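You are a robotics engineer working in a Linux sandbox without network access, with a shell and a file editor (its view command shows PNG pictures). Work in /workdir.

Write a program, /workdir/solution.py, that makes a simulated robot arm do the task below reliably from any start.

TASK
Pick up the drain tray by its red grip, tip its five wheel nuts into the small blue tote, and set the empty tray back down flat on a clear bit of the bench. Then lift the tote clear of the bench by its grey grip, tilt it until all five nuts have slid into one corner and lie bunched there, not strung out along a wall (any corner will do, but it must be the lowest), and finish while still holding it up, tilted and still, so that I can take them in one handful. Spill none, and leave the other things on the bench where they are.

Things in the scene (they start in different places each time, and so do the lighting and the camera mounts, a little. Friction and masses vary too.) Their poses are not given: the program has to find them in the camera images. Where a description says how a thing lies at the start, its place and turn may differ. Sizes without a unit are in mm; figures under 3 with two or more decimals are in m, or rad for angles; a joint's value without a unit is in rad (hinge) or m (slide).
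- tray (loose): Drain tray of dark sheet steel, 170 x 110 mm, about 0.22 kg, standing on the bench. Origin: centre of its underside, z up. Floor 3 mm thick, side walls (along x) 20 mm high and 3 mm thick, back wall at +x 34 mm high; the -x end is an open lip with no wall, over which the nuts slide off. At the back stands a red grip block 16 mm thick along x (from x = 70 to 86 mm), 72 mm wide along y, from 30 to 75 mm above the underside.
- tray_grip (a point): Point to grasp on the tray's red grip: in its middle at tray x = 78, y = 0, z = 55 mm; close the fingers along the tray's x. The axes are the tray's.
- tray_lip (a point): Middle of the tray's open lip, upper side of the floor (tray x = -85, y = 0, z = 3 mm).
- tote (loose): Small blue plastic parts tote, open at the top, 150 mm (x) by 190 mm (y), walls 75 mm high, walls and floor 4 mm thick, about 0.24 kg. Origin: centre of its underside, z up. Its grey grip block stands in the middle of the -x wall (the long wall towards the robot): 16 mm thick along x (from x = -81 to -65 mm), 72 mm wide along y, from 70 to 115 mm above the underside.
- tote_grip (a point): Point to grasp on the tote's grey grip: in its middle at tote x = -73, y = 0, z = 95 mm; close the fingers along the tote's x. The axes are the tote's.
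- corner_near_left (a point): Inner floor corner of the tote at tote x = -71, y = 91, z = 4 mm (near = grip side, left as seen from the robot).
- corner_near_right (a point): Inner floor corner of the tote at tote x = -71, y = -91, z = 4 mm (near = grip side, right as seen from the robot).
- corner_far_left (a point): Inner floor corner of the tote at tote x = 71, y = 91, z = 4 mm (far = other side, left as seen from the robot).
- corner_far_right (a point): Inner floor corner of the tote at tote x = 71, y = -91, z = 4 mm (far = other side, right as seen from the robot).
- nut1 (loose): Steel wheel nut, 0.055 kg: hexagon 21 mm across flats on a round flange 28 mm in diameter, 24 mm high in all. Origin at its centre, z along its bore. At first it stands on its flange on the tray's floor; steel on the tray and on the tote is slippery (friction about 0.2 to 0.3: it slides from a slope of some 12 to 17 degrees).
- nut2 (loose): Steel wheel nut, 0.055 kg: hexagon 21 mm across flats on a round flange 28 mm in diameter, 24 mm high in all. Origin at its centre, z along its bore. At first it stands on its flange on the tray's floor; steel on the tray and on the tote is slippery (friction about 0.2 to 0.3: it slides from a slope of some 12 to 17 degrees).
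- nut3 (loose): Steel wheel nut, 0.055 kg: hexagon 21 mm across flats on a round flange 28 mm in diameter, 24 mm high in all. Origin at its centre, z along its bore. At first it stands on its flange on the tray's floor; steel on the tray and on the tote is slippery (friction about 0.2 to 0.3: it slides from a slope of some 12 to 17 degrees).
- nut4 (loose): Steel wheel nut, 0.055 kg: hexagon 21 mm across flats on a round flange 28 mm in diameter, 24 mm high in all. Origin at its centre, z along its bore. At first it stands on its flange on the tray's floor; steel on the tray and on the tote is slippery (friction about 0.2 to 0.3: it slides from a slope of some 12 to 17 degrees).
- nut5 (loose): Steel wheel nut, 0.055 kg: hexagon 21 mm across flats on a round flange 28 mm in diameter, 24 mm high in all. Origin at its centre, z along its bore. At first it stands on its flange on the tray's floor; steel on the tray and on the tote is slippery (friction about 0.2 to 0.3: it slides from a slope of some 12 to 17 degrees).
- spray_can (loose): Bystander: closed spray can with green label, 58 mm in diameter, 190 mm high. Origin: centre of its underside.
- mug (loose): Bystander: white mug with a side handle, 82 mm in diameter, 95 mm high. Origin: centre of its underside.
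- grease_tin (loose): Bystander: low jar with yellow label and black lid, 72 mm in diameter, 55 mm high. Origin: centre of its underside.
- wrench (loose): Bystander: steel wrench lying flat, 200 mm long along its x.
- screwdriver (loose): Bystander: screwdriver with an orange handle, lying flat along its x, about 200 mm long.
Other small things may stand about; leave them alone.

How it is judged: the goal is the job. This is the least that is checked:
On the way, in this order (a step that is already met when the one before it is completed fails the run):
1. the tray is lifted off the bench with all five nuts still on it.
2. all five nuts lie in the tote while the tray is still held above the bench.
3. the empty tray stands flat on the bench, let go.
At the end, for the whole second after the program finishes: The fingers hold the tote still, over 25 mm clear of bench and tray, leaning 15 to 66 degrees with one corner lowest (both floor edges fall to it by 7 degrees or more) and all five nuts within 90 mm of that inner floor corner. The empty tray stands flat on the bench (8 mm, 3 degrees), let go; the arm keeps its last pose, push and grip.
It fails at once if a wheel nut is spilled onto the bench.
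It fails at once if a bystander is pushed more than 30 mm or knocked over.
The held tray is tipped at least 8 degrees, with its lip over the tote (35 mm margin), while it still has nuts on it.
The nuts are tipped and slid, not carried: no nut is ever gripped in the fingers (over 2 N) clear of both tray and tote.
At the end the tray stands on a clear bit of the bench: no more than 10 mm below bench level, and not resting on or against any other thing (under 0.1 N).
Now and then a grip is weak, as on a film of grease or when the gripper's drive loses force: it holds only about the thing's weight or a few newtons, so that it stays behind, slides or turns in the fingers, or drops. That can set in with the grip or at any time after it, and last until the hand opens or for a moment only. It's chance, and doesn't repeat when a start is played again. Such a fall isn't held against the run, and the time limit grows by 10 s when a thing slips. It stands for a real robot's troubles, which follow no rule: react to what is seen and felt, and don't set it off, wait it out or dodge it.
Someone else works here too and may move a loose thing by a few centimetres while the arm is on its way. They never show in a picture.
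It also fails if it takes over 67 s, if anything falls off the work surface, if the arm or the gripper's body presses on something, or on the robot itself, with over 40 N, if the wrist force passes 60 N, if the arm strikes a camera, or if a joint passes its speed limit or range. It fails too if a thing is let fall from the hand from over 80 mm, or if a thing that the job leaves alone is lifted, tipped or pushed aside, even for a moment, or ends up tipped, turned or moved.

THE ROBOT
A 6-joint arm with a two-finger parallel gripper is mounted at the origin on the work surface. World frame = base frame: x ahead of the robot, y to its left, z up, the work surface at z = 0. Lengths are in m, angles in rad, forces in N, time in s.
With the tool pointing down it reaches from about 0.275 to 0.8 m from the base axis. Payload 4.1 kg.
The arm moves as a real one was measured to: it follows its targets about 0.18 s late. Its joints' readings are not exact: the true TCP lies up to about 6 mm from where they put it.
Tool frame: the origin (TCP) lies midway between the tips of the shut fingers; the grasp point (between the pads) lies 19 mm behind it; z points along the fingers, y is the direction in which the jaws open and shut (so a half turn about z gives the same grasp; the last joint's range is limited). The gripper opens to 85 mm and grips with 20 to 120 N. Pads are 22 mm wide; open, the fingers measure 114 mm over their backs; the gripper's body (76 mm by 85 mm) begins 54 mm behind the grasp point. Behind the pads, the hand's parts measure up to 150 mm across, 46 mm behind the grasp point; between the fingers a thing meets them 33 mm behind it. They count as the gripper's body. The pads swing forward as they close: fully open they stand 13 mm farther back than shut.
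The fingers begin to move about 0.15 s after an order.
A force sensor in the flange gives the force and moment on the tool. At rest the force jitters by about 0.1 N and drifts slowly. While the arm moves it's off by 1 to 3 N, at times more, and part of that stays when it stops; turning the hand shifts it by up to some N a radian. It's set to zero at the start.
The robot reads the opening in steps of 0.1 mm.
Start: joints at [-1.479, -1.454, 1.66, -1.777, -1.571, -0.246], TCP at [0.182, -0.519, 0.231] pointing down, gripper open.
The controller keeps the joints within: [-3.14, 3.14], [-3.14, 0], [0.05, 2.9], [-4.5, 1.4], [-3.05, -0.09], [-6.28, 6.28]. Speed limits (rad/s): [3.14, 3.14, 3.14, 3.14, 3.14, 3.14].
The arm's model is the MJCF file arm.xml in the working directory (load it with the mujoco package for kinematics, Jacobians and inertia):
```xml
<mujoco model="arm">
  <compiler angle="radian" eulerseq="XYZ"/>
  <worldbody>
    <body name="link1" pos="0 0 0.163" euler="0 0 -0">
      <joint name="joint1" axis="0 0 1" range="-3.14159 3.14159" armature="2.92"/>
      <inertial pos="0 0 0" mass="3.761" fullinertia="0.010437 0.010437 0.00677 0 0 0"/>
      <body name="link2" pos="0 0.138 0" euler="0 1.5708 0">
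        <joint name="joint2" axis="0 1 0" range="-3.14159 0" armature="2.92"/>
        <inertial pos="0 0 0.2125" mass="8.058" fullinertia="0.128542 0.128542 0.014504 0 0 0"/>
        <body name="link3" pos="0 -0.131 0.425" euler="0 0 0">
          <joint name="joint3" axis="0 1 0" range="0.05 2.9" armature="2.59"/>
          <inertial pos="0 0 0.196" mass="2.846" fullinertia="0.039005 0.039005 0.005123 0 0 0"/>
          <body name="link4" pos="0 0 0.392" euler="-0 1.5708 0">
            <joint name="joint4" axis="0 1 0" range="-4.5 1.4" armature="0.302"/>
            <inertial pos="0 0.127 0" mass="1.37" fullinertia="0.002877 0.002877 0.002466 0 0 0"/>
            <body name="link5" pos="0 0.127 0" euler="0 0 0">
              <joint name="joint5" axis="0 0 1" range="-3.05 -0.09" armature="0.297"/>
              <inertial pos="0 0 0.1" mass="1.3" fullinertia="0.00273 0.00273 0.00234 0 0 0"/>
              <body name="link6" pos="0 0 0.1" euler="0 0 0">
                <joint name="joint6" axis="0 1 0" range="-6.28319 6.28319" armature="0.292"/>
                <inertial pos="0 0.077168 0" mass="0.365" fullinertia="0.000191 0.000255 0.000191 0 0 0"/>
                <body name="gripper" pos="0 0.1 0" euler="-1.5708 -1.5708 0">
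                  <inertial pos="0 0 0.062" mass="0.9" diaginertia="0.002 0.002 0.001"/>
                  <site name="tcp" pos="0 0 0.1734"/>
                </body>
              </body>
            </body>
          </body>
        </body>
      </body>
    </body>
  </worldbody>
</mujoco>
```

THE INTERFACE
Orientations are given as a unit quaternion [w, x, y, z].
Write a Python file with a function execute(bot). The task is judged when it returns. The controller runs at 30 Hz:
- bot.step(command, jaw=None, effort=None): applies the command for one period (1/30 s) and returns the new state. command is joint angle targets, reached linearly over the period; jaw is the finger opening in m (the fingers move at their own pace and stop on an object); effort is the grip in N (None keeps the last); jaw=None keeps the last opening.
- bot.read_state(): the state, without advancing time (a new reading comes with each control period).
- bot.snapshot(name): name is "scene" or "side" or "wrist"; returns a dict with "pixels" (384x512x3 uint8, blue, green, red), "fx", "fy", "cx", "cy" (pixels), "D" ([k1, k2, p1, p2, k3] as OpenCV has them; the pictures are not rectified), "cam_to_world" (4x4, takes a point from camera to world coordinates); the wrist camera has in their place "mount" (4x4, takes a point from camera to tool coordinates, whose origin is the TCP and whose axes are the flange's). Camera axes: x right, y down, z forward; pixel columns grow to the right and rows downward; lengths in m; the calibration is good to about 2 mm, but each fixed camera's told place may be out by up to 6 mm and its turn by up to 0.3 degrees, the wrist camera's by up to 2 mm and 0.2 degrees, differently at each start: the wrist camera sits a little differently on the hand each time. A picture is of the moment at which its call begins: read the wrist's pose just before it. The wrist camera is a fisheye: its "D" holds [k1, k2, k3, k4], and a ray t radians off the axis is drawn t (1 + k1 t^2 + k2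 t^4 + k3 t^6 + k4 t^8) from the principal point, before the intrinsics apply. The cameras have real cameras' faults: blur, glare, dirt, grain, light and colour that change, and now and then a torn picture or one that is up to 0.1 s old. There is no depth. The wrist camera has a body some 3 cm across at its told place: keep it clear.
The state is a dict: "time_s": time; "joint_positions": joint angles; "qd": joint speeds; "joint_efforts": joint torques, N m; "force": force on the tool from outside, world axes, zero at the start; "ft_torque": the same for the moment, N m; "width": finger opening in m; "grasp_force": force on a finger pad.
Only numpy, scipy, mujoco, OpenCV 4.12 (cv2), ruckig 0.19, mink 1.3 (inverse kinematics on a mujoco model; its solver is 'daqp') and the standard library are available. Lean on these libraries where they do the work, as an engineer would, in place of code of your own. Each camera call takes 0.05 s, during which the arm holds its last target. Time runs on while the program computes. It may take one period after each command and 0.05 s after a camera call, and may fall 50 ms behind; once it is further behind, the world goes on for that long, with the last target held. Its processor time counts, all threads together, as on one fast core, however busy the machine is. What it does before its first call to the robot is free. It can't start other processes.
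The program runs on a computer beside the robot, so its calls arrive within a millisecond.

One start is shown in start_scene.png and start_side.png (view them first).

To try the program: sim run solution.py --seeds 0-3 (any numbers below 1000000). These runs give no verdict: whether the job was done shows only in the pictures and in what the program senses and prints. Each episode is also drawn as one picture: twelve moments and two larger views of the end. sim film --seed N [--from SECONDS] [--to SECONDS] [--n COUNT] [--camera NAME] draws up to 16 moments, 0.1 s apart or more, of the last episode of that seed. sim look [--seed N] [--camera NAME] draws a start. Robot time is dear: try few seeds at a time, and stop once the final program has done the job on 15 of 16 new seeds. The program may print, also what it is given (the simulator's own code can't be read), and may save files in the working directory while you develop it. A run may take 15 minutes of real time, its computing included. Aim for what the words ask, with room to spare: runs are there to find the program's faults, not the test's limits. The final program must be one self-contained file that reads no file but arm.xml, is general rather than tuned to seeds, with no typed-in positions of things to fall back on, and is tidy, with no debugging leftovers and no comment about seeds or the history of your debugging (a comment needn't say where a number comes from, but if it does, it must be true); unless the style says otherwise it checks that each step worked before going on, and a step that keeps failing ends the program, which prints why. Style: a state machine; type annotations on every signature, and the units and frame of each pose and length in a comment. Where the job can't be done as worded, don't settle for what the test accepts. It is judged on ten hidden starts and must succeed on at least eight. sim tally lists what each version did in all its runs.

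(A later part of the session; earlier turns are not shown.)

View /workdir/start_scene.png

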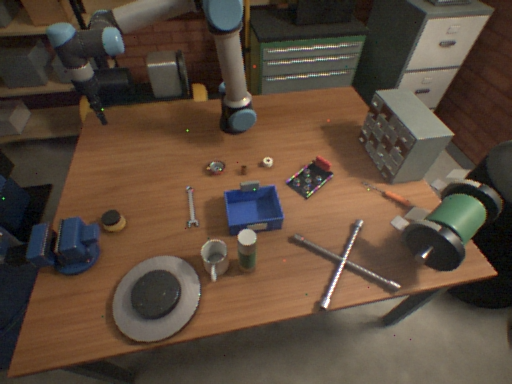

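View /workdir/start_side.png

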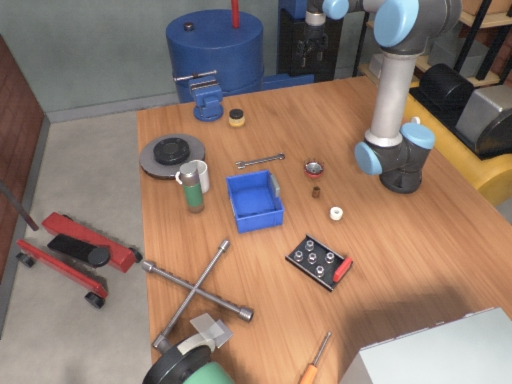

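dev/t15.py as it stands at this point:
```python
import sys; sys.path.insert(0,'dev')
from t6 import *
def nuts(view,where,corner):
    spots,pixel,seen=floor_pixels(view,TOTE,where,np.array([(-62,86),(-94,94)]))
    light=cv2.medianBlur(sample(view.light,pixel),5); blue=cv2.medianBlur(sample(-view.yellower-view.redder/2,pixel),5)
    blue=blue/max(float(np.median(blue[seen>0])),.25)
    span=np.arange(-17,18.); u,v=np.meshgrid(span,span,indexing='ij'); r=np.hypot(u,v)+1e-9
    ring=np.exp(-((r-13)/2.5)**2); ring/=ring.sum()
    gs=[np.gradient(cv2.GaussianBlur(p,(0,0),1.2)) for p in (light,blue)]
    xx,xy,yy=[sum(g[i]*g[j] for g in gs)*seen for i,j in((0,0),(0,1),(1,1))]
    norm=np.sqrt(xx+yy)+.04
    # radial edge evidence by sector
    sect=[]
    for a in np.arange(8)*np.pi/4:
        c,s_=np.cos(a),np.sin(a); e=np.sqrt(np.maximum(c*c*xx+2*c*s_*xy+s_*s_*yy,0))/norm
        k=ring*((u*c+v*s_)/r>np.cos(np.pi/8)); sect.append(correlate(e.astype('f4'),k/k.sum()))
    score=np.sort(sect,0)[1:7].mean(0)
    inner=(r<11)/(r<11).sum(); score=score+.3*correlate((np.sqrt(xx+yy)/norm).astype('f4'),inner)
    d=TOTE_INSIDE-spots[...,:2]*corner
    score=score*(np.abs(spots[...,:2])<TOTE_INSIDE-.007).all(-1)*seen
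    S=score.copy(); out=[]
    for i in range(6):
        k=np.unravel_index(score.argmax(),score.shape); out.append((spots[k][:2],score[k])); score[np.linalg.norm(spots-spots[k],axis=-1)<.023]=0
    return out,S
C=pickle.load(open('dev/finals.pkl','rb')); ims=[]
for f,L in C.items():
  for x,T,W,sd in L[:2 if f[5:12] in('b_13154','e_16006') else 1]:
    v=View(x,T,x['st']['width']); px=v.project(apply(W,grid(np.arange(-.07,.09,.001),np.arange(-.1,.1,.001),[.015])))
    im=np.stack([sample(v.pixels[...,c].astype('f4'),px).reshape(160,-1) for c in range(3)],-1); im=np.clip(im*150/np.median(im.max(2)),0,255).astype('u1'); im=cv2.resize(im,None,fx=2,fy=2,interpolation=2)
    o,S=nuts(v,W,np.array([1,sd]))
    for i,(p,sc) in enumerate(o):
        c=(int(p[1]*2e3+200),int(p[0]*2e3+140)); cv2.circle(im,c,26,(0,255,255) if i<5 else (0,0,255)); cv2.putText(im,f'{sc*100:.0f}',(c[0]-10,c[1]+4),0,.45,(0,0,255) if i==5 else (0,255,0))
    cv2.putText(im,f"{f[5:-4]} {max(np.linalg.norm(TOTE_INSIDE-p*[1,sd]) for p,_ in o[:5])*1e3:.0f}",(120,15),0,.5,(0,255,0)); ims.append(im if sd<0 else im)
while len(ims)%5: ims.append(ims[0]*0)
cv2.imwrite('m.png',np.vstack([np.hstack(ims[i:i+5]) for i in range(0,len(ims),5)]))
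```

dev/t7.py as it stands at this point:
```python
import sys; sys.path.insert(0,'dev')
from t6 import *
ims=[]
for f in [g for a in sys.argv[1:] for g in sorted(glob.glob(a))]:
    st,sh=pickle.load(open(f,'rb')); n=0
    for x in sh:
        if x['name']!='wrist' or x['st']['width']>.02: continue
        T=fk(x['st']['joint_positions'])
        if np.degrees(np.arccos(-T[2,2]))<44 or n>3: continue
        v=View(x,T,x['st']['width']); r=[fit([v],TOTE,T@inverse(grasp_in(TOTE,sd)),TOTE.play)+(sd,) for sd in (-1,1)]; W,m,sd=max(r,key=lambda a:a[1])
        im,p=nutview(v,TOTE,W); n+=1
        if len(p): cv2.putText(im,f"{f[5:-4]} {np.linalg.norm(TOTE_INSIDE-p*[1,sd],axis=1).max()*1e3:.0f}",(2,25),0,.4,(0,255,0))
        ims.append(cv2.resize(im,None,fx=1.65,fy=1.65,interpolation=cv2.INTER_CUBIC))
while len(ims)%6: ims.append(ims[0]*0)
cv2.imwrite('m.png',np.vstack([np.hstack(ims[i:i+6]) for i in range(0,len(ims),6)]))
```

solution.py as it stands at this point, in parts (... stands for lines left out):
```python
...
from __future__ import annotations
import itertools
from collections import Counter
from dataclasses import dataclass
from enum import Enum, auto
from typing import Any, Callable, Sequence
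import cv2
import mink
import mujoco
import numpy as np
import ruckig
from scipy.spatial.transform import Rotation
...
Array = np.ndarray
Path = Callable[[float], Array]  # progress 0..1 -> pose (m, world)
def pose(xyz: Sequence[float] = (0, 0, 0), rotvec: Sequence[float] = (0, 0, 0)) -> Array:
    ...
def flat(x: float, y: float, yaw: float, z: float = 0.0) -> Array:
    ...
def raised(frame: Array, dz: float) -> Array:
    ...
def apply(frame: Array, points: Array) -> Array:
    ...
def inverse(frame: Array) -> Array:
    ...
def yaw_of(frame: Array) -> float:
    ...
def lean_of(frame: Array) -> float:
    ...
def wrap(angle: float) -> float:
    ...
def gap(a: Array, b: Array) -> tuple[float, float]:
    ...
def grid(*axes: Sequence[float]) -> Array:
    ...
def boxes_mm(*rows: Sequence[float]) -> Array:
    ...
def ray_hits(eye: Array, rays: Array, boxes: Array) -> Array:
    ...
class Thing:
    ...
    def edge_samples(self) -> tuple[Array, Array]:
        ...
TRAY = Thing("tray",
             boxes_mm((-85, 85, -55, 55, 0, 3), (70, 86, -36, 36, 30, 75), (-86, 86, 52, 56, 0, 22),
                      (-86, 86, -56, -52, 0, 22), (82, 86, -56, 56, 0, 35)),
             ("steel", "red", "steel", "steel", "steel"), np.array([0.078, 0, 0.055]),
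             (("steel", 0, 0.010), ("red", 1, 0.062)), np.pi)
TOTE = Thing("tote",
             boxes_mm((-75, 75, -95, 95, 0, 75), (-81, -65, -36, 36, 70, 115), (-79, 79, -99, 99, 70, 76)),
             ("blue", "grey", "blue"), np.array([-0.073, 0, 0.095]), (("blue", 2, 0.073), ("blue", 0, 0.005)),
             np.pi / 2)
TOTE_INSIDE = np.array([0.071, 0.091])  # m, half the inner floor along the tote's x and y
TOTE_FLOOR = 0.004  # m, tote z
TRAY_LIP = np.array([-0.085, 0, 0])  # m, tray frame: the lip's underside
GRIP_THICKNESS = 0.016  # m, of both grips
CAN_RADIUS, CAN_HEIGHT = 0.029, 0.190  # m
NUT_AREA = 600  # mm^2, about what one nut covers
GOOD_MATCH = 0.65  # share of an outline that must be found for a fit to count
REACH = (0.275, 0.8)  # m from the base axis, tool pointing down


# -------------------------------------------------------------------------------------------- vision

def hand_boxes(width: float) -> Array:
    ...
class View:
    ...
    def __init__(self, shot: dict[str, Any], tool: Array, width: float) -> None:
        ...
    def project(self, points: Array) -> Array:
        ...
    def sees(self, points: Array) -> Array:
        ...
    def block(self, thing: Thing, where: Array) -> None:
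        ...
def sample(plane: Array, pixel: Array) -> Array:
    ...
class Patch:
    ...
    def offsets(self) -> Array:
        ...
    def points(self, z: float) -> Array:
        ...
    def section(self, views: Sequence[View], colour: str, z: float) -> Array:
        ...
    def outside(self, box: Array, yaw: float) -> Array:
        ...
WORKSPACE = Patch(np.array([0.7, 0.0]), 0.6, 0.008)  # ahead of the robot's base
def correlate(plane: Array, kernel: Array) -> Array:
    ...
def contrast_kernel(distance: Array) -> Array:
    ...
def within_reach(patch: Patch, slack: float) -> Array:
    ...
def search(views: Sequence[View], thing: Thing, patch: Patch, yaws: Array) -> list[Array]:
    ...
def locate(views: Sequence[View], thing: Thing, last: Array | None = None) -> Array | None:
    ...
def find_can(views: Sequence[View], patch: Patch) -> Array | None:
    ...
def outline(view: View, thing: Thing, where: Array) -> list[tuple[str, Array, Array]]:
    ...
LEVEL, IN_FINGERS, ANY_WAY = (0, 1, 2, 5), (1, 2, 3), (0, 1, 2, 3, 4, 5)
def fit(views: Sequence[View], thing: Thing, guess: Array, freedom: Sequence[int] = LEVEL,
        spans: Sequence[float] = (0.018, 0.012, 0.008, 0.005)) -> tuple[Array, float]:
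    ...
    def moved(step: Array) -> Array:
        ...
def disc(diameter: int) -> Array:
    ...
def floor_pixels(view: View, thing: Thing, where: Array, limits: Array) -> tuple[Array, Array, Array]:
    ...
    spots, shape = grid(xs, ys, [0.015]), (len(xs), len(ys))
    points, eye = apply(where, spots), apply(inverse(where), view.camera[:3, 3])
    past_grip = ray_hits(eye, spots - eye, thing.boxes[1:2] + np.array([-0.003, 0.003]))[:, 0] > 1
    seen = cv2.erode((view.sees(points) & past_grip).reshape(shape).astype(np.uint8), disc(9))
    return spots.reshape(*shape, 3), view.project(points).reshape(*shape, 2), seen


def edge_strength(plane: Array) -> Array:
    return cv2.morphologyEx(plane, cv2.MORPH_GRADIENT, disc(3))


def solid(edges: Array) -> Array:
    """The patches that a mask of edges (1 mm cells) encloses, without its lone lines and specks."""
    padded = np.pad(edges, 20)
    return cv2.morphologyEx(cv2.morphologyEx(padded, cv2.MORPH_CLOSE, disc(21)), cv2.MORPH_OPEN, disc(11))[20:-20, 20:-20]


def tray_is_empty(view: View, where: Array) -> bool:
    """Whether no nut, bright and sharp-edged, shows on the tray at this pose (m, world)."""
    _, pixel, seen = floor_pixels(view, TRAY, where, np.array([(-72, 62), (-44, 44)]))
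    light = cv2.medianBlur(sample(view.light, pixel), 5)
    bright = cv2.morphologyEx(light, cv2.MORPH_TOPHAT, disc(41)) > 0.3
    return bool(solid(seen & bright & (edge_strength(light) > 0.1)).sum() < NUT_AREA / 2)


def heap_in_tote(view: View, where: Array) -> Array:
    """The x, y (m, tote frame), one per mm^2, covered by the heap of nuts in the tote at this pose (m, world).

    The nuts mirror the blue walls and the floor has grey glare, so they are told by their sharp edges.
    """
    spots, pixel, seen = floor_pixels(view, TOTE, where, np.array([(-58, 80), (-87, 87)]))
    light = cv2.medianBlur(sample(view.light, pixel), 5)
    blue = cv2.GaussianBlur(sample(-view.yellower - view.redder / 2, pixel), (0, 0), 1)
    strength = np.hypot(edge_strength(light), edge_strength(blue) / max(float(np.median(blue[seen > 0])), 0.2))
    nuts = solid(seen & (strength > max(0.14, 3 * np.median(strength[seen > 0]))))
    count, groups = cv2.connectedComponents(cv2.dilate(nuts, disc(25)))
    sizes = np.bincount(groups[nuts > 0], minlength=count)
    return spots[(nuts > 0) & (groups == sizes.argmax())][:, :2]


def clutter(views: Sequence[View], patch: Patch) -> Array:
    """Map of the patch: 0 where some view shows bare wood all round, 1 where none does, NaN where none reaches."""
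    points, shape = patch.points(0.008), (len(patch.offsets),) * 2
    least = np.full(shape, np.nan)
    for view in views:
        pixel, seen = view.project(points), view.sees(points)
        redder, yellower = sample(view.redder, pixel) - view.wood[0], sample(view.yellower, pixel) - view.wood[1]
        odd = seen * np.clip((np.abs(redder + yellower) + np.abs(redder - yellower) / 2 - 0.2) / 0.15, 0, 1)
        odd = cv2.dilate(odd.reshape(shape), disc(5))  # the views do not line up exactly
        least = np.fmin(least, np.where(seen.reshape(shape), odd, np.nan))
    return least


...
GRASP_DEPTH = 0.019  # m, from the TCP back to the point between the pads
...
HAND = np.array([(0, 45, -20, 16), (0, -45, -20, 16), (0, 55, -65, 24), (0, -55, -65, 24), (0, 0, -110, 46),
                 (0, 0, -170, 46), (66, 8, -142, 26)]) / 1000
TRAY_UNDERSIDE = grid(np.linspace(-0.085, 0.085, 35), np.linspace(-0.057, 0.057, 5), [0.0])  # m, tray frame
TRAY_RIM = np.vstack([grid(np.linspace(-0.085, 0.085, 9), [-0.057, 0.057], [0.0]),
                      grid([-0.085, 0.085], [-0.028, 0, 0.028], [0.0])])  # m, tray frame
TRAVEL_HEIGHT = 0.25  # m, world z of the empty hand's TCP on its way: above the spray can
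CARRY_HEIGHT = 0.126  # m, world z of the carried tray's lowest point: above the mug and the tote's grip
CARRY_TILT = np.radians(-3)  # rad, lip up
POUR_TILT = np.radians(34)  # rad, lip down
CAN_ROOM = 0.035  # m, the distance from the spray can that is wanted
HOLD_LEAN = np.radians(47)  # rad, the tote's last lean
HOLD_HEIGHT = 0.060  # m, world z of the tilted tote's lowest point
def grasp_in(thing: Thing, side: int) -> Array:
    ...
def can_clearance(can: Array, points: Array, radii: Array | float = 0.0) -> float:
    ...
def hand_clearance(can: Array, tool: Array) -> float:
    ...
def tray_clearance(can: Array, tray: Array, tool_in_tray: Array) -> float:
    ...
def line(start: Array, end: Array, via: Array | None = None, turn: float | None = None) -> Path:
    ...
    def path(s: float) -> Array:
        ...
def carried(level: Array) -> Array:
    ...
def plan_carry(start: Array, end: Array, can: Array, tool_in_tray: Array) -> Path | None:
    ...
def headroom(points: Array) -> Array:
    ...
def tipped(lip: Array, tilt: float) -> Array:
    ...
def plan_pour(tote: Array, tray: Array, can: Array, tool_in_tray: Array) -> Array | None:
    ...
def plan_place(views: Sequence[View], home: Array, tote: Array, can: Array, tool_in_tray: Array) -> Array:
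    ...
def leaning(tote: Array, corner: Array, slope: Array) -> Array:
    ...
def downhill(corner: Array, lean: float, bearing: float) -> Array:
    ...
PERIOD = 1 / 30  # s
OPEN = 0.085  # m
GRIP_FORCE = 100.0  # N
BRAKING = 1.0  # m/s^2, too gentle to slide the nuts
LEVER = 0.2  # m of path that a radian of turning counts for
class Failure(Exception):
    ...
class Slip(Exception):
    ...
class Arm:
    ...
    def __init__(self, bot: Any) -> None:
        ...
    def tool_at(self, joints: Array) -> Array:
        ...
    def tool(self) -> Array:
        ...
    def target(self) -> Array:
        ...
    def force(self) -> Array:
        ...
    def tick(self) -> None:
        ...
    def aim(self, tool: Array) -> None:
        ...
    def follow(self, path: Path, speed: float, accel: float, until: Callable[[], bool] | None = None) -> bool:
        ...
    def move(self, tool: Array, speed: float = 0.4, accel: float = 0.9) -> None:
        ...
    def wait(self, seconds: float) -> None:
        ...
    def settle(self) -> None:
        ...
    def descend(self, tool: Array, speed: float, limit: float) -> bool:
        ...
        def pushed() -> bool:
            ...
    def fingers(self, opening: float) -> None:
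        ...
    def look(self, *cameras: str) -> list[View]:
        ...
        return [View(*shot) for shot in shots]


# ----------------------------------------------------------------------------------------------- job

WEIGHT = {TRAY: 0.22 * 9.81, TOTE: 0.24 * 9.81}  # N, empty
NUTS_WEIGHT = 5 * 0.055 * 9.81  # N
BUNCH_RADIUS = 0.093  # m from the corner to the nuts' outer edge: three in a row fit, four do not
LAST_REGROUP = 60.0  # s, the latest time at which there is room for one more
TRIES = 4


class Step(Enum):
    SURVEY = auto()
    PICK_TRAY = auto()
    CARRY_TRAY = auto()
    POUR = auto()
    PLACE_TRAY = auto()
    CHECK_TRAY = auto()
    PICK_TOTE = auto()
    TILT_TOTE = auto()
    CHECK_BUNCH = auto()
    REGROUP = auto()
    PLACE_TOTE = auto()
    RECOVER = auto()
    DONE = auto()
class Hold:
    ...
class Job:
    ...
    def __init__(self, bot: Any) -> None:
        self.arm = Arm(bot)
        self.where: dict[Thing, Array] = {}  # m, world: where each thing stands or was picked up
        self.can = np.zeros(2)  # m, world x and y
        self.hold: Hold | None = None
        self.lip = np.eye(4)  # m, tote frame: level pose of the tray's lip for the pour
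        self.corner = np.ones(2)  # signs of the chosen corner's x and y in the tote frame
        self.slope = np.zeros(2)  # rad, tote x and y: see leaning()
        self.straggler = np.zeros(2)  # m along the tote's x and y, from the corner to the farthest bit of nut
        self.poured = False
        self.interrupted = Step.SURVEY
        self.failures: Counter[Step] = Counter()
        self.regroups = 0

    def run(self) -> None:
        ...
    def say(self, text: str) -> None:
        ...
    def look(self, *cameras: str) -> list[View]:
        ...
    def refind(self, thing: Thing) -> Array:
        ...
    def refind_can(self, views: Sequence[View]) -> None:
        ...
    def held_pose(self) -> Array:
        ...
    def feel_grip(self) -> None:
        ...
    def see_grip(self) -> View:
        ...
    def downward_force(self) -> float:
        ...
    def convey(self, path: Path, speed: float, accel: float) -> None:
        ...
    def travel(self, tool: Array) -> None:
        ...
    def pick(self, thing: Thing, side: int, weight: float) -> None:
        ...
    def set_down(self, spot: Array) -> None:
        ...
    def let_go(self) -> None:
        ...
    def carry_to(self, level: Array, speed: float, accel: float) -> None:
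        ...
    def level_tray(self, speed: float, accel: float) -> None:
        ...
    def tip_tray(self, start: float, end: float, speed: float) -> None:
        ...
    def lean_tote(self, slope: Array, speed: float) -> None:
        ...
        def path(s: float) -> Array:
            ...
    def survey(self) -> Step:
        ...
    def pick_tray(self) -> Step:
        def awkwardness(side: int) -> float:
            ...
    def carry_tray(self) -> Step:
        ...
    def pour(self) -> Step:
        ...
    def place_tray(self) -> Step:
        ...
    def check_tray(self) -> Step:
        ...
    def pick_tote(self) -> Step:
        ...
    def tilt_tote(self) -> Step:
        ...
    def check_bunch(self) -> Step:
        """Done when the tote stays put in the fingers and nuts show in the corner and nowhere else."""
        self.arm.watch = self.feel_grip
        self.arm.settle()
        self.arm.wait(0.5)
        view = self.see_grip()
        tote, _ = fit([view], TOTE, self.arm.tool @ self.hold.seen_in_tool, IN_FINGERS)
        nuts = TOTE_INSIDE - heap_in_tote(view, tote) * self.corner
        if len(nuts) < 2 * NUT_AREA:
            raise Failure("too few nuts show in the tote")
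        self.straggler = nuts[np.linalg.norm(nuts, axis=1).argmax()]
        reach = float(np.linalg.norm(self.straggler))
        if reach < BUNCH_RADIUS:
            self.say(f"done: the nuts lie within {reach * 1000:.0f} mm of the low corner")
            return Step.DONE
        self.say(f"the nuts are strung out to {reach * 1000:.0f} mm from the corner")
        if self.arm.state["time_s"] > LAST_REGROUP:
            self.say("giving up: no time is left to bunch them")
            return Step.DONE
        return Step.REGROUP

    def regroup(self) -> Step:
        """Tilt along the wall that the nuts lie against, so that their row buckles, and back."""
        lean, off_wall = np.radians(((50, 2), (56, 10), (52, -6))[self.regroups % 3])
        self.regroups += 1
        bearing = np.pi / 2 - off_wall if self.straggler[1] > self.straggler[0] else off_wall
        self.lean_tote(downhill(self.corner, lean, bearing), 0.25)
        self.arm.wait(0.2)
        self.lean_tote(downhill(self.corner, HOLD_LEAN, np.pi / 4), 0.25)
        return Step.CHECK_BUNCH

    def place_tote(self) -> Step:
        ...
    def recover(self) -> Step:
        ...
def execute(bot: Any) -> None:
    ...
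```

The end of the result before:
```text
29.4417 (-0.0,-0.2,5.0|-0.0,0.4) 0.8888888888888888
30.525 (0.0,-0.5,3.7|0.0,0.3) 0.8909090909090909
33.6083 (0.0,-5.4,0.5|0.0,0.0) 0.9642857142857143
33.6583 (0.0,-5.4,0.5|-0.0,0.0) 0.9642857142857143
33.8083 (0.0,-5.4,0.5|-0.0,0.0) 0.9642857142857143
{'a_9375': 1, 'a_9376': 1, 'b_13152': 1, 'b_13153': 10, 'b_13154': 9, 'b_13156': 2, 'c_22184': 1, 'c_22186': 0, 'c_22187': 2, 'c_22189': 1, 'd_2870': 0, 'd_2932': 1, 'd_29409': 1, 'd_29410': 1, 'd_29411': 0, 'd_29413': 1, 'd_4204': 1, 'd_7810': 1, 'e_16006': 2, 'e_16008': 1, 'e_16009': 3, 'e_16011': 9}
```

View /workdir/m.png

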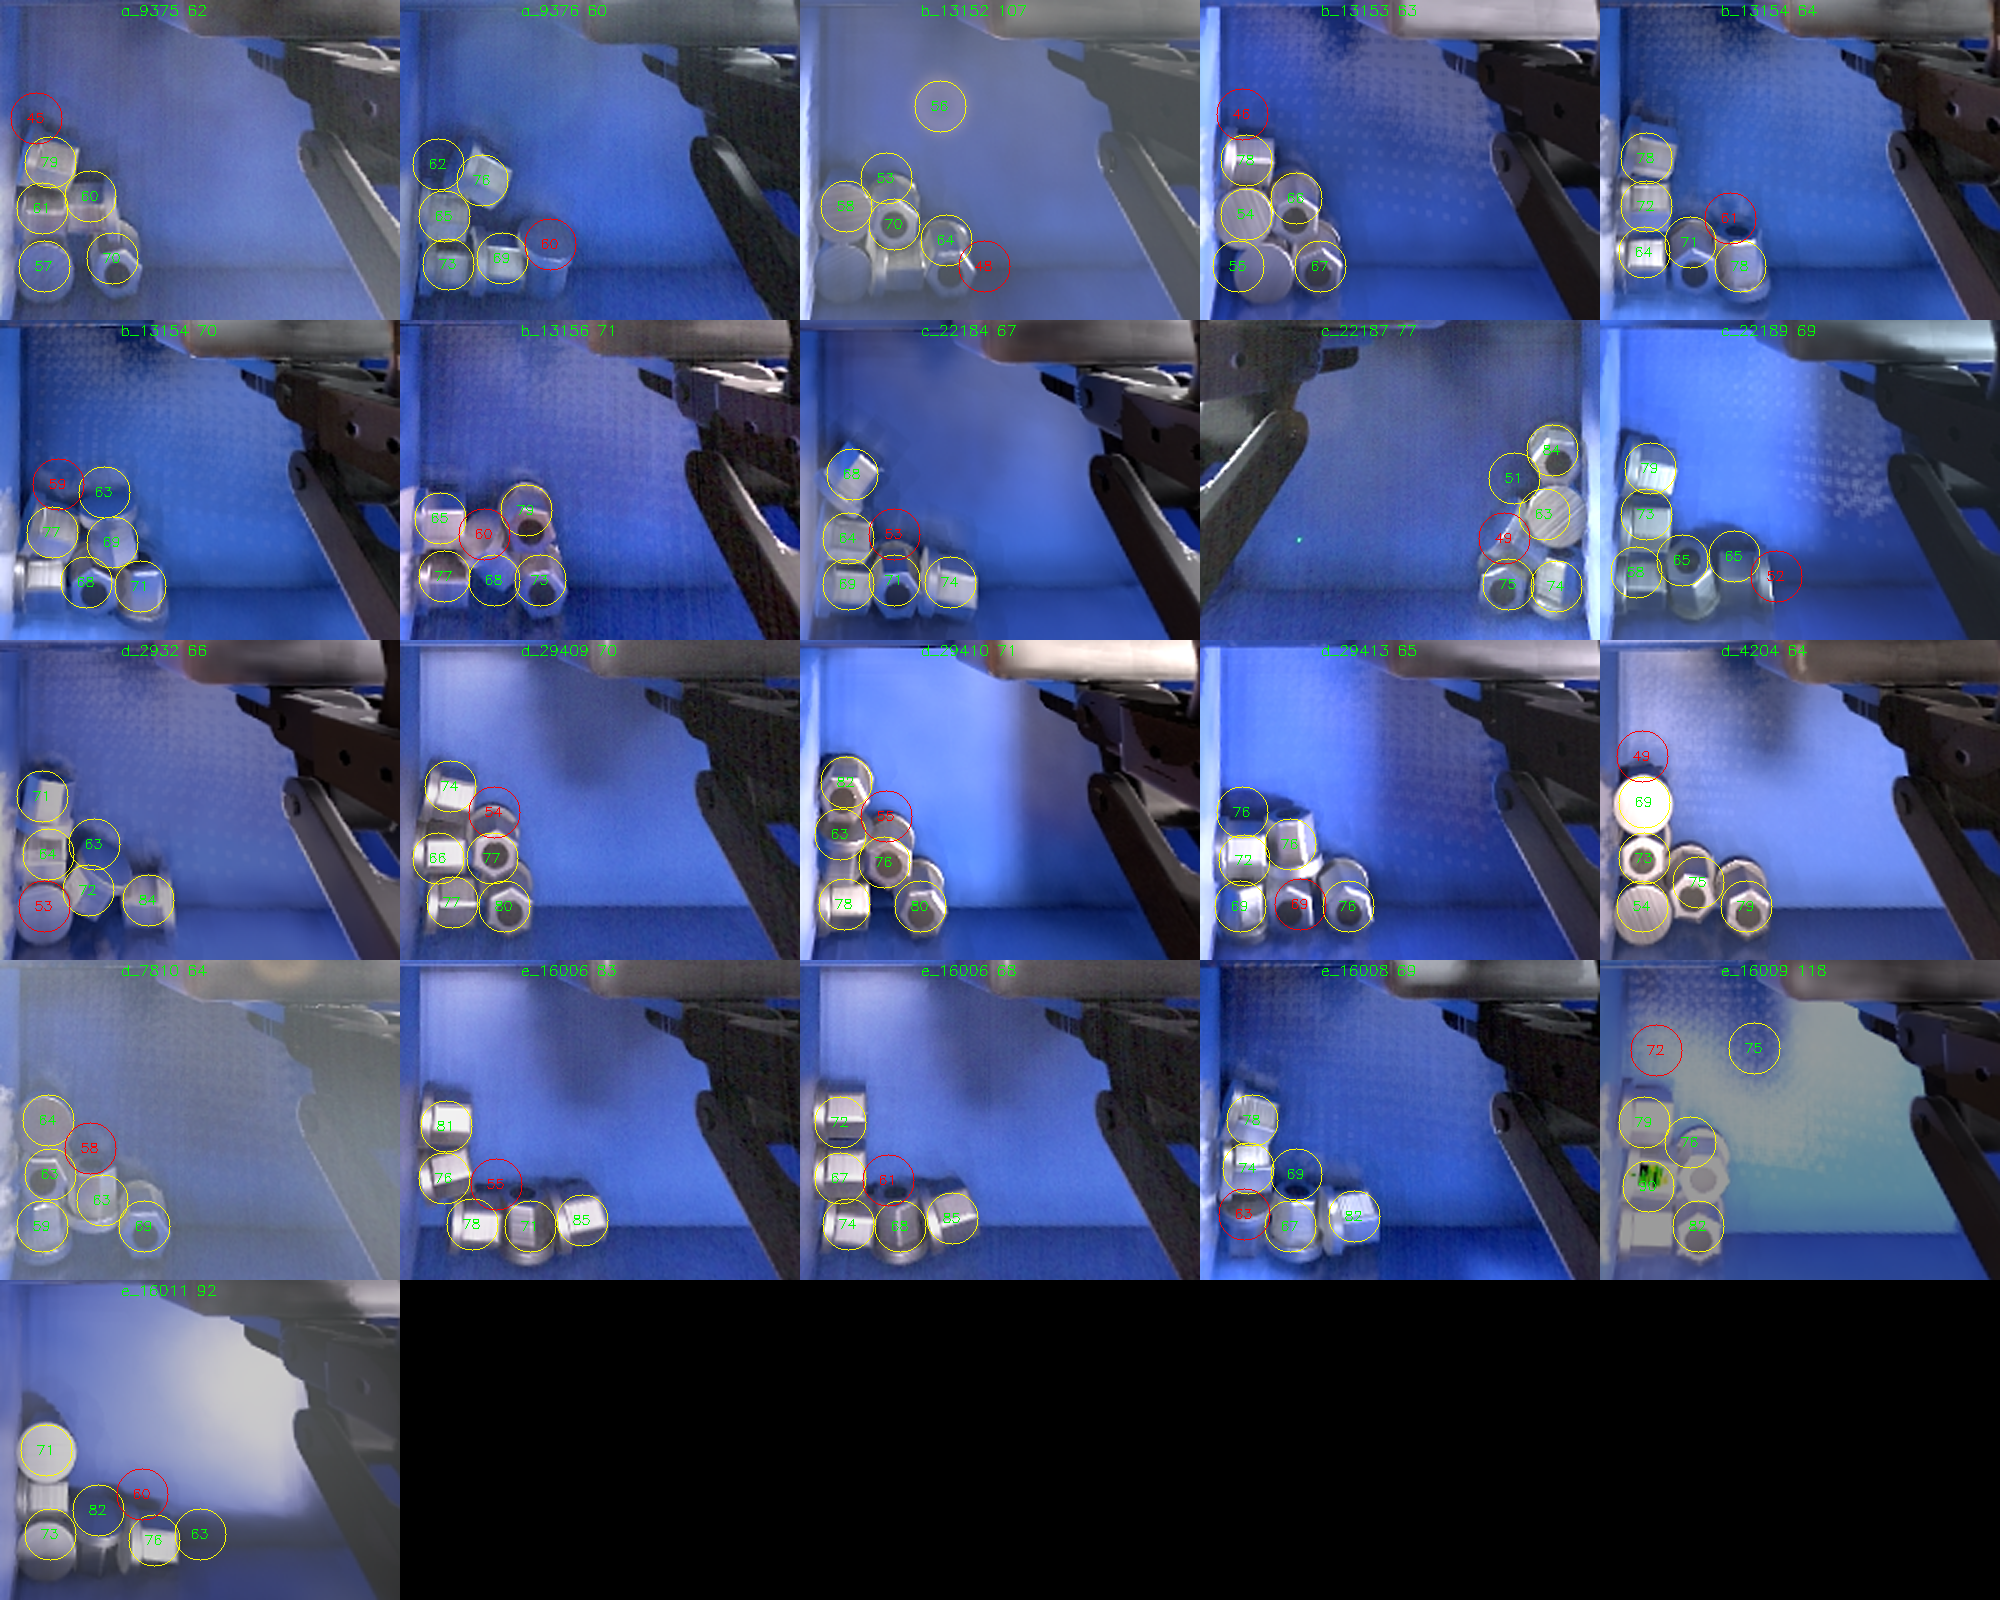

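```bash
cd /workdir; python - <<'E'
s=open('dev/src.py').read()
def rep(a,b):
    global s
    assert s.count(a)>=1,a
    s=s.replace(a,b)
def between(a,b,new):
    global s
    i=s.index(a); j=s.index(b,i); s=s[:i]+new+s[j:]
between('def heap_in_tote','def clutter','''def nut_likeness(light: Array, blue: Array, seen: Array) -> Array:
    """Map (1 mm cells) of how much a spot on the tote's floor looks like a nut's centre, from 0 to about 1.

    Nuts mirror the blue walls and the floor has grey glare, so a round outline counts for more than colour.
    """
    gradients = [np.gradient(cv2.GaussianBlur(plane, (0, 0), 1.2)) for plane in (light, blue)]
    xx, xy, yy = (sum(g[i] * g[j] for g in gradients) * seen for i, j in ((0, 0), (0, 1), (1, 1)))
    contrast = np.sqrt(xx + yy)
    u, v = np.mgrid[-17:18, -17:18]
    radius = np.hypot(u, v)
    arcs = []
    for c, s in zip(np.cos(np.arange(8) * np.pi / 4), np.sin(np.arange(8) * np.pi / 4)):
        arc = np.exp(-((radius - 13) / 2.5) ** 2) * (u * c + v * s > radius * np.cos(np.pi / 8))
        across = np.sqrt(np.maximum(c * c * xx + 2 * c * s * xy + s * s * yy, 0)) / (contrast + 0.04)
        arcs.append(correlate(across.astype(np.float32), arc / arc.sum()))
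    grey = np.clip(cv2.morphologyEx(blue, cv2.MORPH_BLACKHAT, disc(51)), 0, 0.7)
    face = 0.3 * contrast / (contrast + 0.04) + 0.25 * grey
    return np.sort(arcs, axis=0)[1:7].mean(0) + correlate(face.astype(np.float32), (radius < 11) / (radius < 11).sum())


def heap_in_tote(view: View, where: Array, corner: Array) -> Array:
    """Centres (x, y in m, tote frame) of up to five touching nuts in the tilted tote at this pose (m, world).

    corner: the signs of the low corner's x and y. No nut can rest apart from the heap on a floor this steep.
    """
    spots, pixel, seen = floor_pixels(view, TOTE, where, np.array([(-62, 86), (-94, 94)]))
    spots = spots[..., :2]
    blue = cv2.medianBlur(sample(-view.yellower - view.redder / 2, pixel), 5)
    blue /= max(float(np.median(blue[seen > 0])), 0.25)
    score = nut_likeness(cv2.medianBlur(sample(view.light, pixel), 5), blue, seen)
    score *= seen * (np.abs(spots) < TOTE_INSIDE - 0.007).all(-1)
    touching = np.linalg.norm(spots - corner * TOTE_INSIDE, axis=-1) < 0.06
    nuts = []
    while len(nuts) < NUTS and (score * touching).max() > 0.45:
        nuts.append(spots.reshape(-1, 2)[(score * touching).argmax()])
        distance = np.linalg.norm(spots - nuts[-1], axis=-1)
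        score[distance < 0.023] = 0
        touching |= distance < 0.036
    return np.array(nuts).reshape(-1, 2)


''')
rep("NUT_AREA = 600","NUTS = 5\nNUT_AREA = 600")
between("def edge_strength","def tray_is_empty","")
rep('''    area = solid(seen & bright & (edge_strength(light) > 0.1)).sum()
''','''    edges = seen & bright & (cv2.morphologyEx(light, cv2.MORPH_GRADIENT, disc(3)) > 0.1)
    area = cv2.morphologyEx(cv2.morphologyEx(np.pad(edges, 20), cv2.MORPH_CLOSE, disc(21)), cv2.MORPH_OPEN, disc(11)).sum()
''')
between("        nuts = TOTE_INSIDE - heap","    def regroup",'''        nuts = TOTE_INSIDE - heap_in_tote(view, tote, self.corner) * self.corner
        if len(nuts) < NUTS - 1:  # one may lie under another
            raise Failure(f"only {len(nuts)} nuts show in the corner")
        self.straggler = nuts[np.linalg.norm(nuts, axis=1).argmax()]
        reach = float(np.linalg.norm(self.straggler))
        if reach < BUNCH_RADIUS:
            self.say(f"done: the farthest nut is {reach * 1000:.0f} mm from the low corner")
            return Step.DONE
        self.say(f"the nuts are strung out to {reach * 1000:.0f} mm from the corner")
        if self.regroups >= REGROUPS or self.arm.state["time_s"] > LAST_REGROUP:
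            self.say("giving up: the nuts do not bunch any closer")
            return Step.DONE
        return Step.REGROUP

''')
between("BUNCH_RADIUS =","LAST_REG","BUNCH_RADIUS = 0.079  # m from the corner to a nut's centre: three in a row fit, four do not\nREGROUPS = 6\n")
rep("to the farthest bit of nut","to the farthest nut")
open('dev/src.py','w').write(s)
t=open('dev/t15.py').read()
t=t[:t.index('def nuts')]+t[t.index("C=pickle"):]
t=t.replace("o,S=nuts(v,W,np.array([1,sd]))","t0=time.time(); o=[(p,0) for p in heap_in_tote(v,W,np.array([1,sd]))]; dt=time.time()-t0").replace("; cv2.putText(im,f'{sc*100:.0f}',(c[0]-10,c[1]+4),0,.45,(0,0,255) if i==5 else (0,255,0))","").replace("for f,L in C.items():","for f,L in C.items():\n  if len(sys.argv)>1 and f[5] not in sys.argv[1]: continue")
t=t.replace("L[:2 if f[5:12] in('b_13154','e_16006') else 1]","(L[:1]+L[1:][-1:])").replace("%5","%6").replace("i+5","i+6").replace("len(ims),5","len(ims),6")+"print(dt)"
open('dev/t15.py','w').write(t)
E
python dev/t15.py
```

View /workdir/m.png

```text
0.09847331047058105
```

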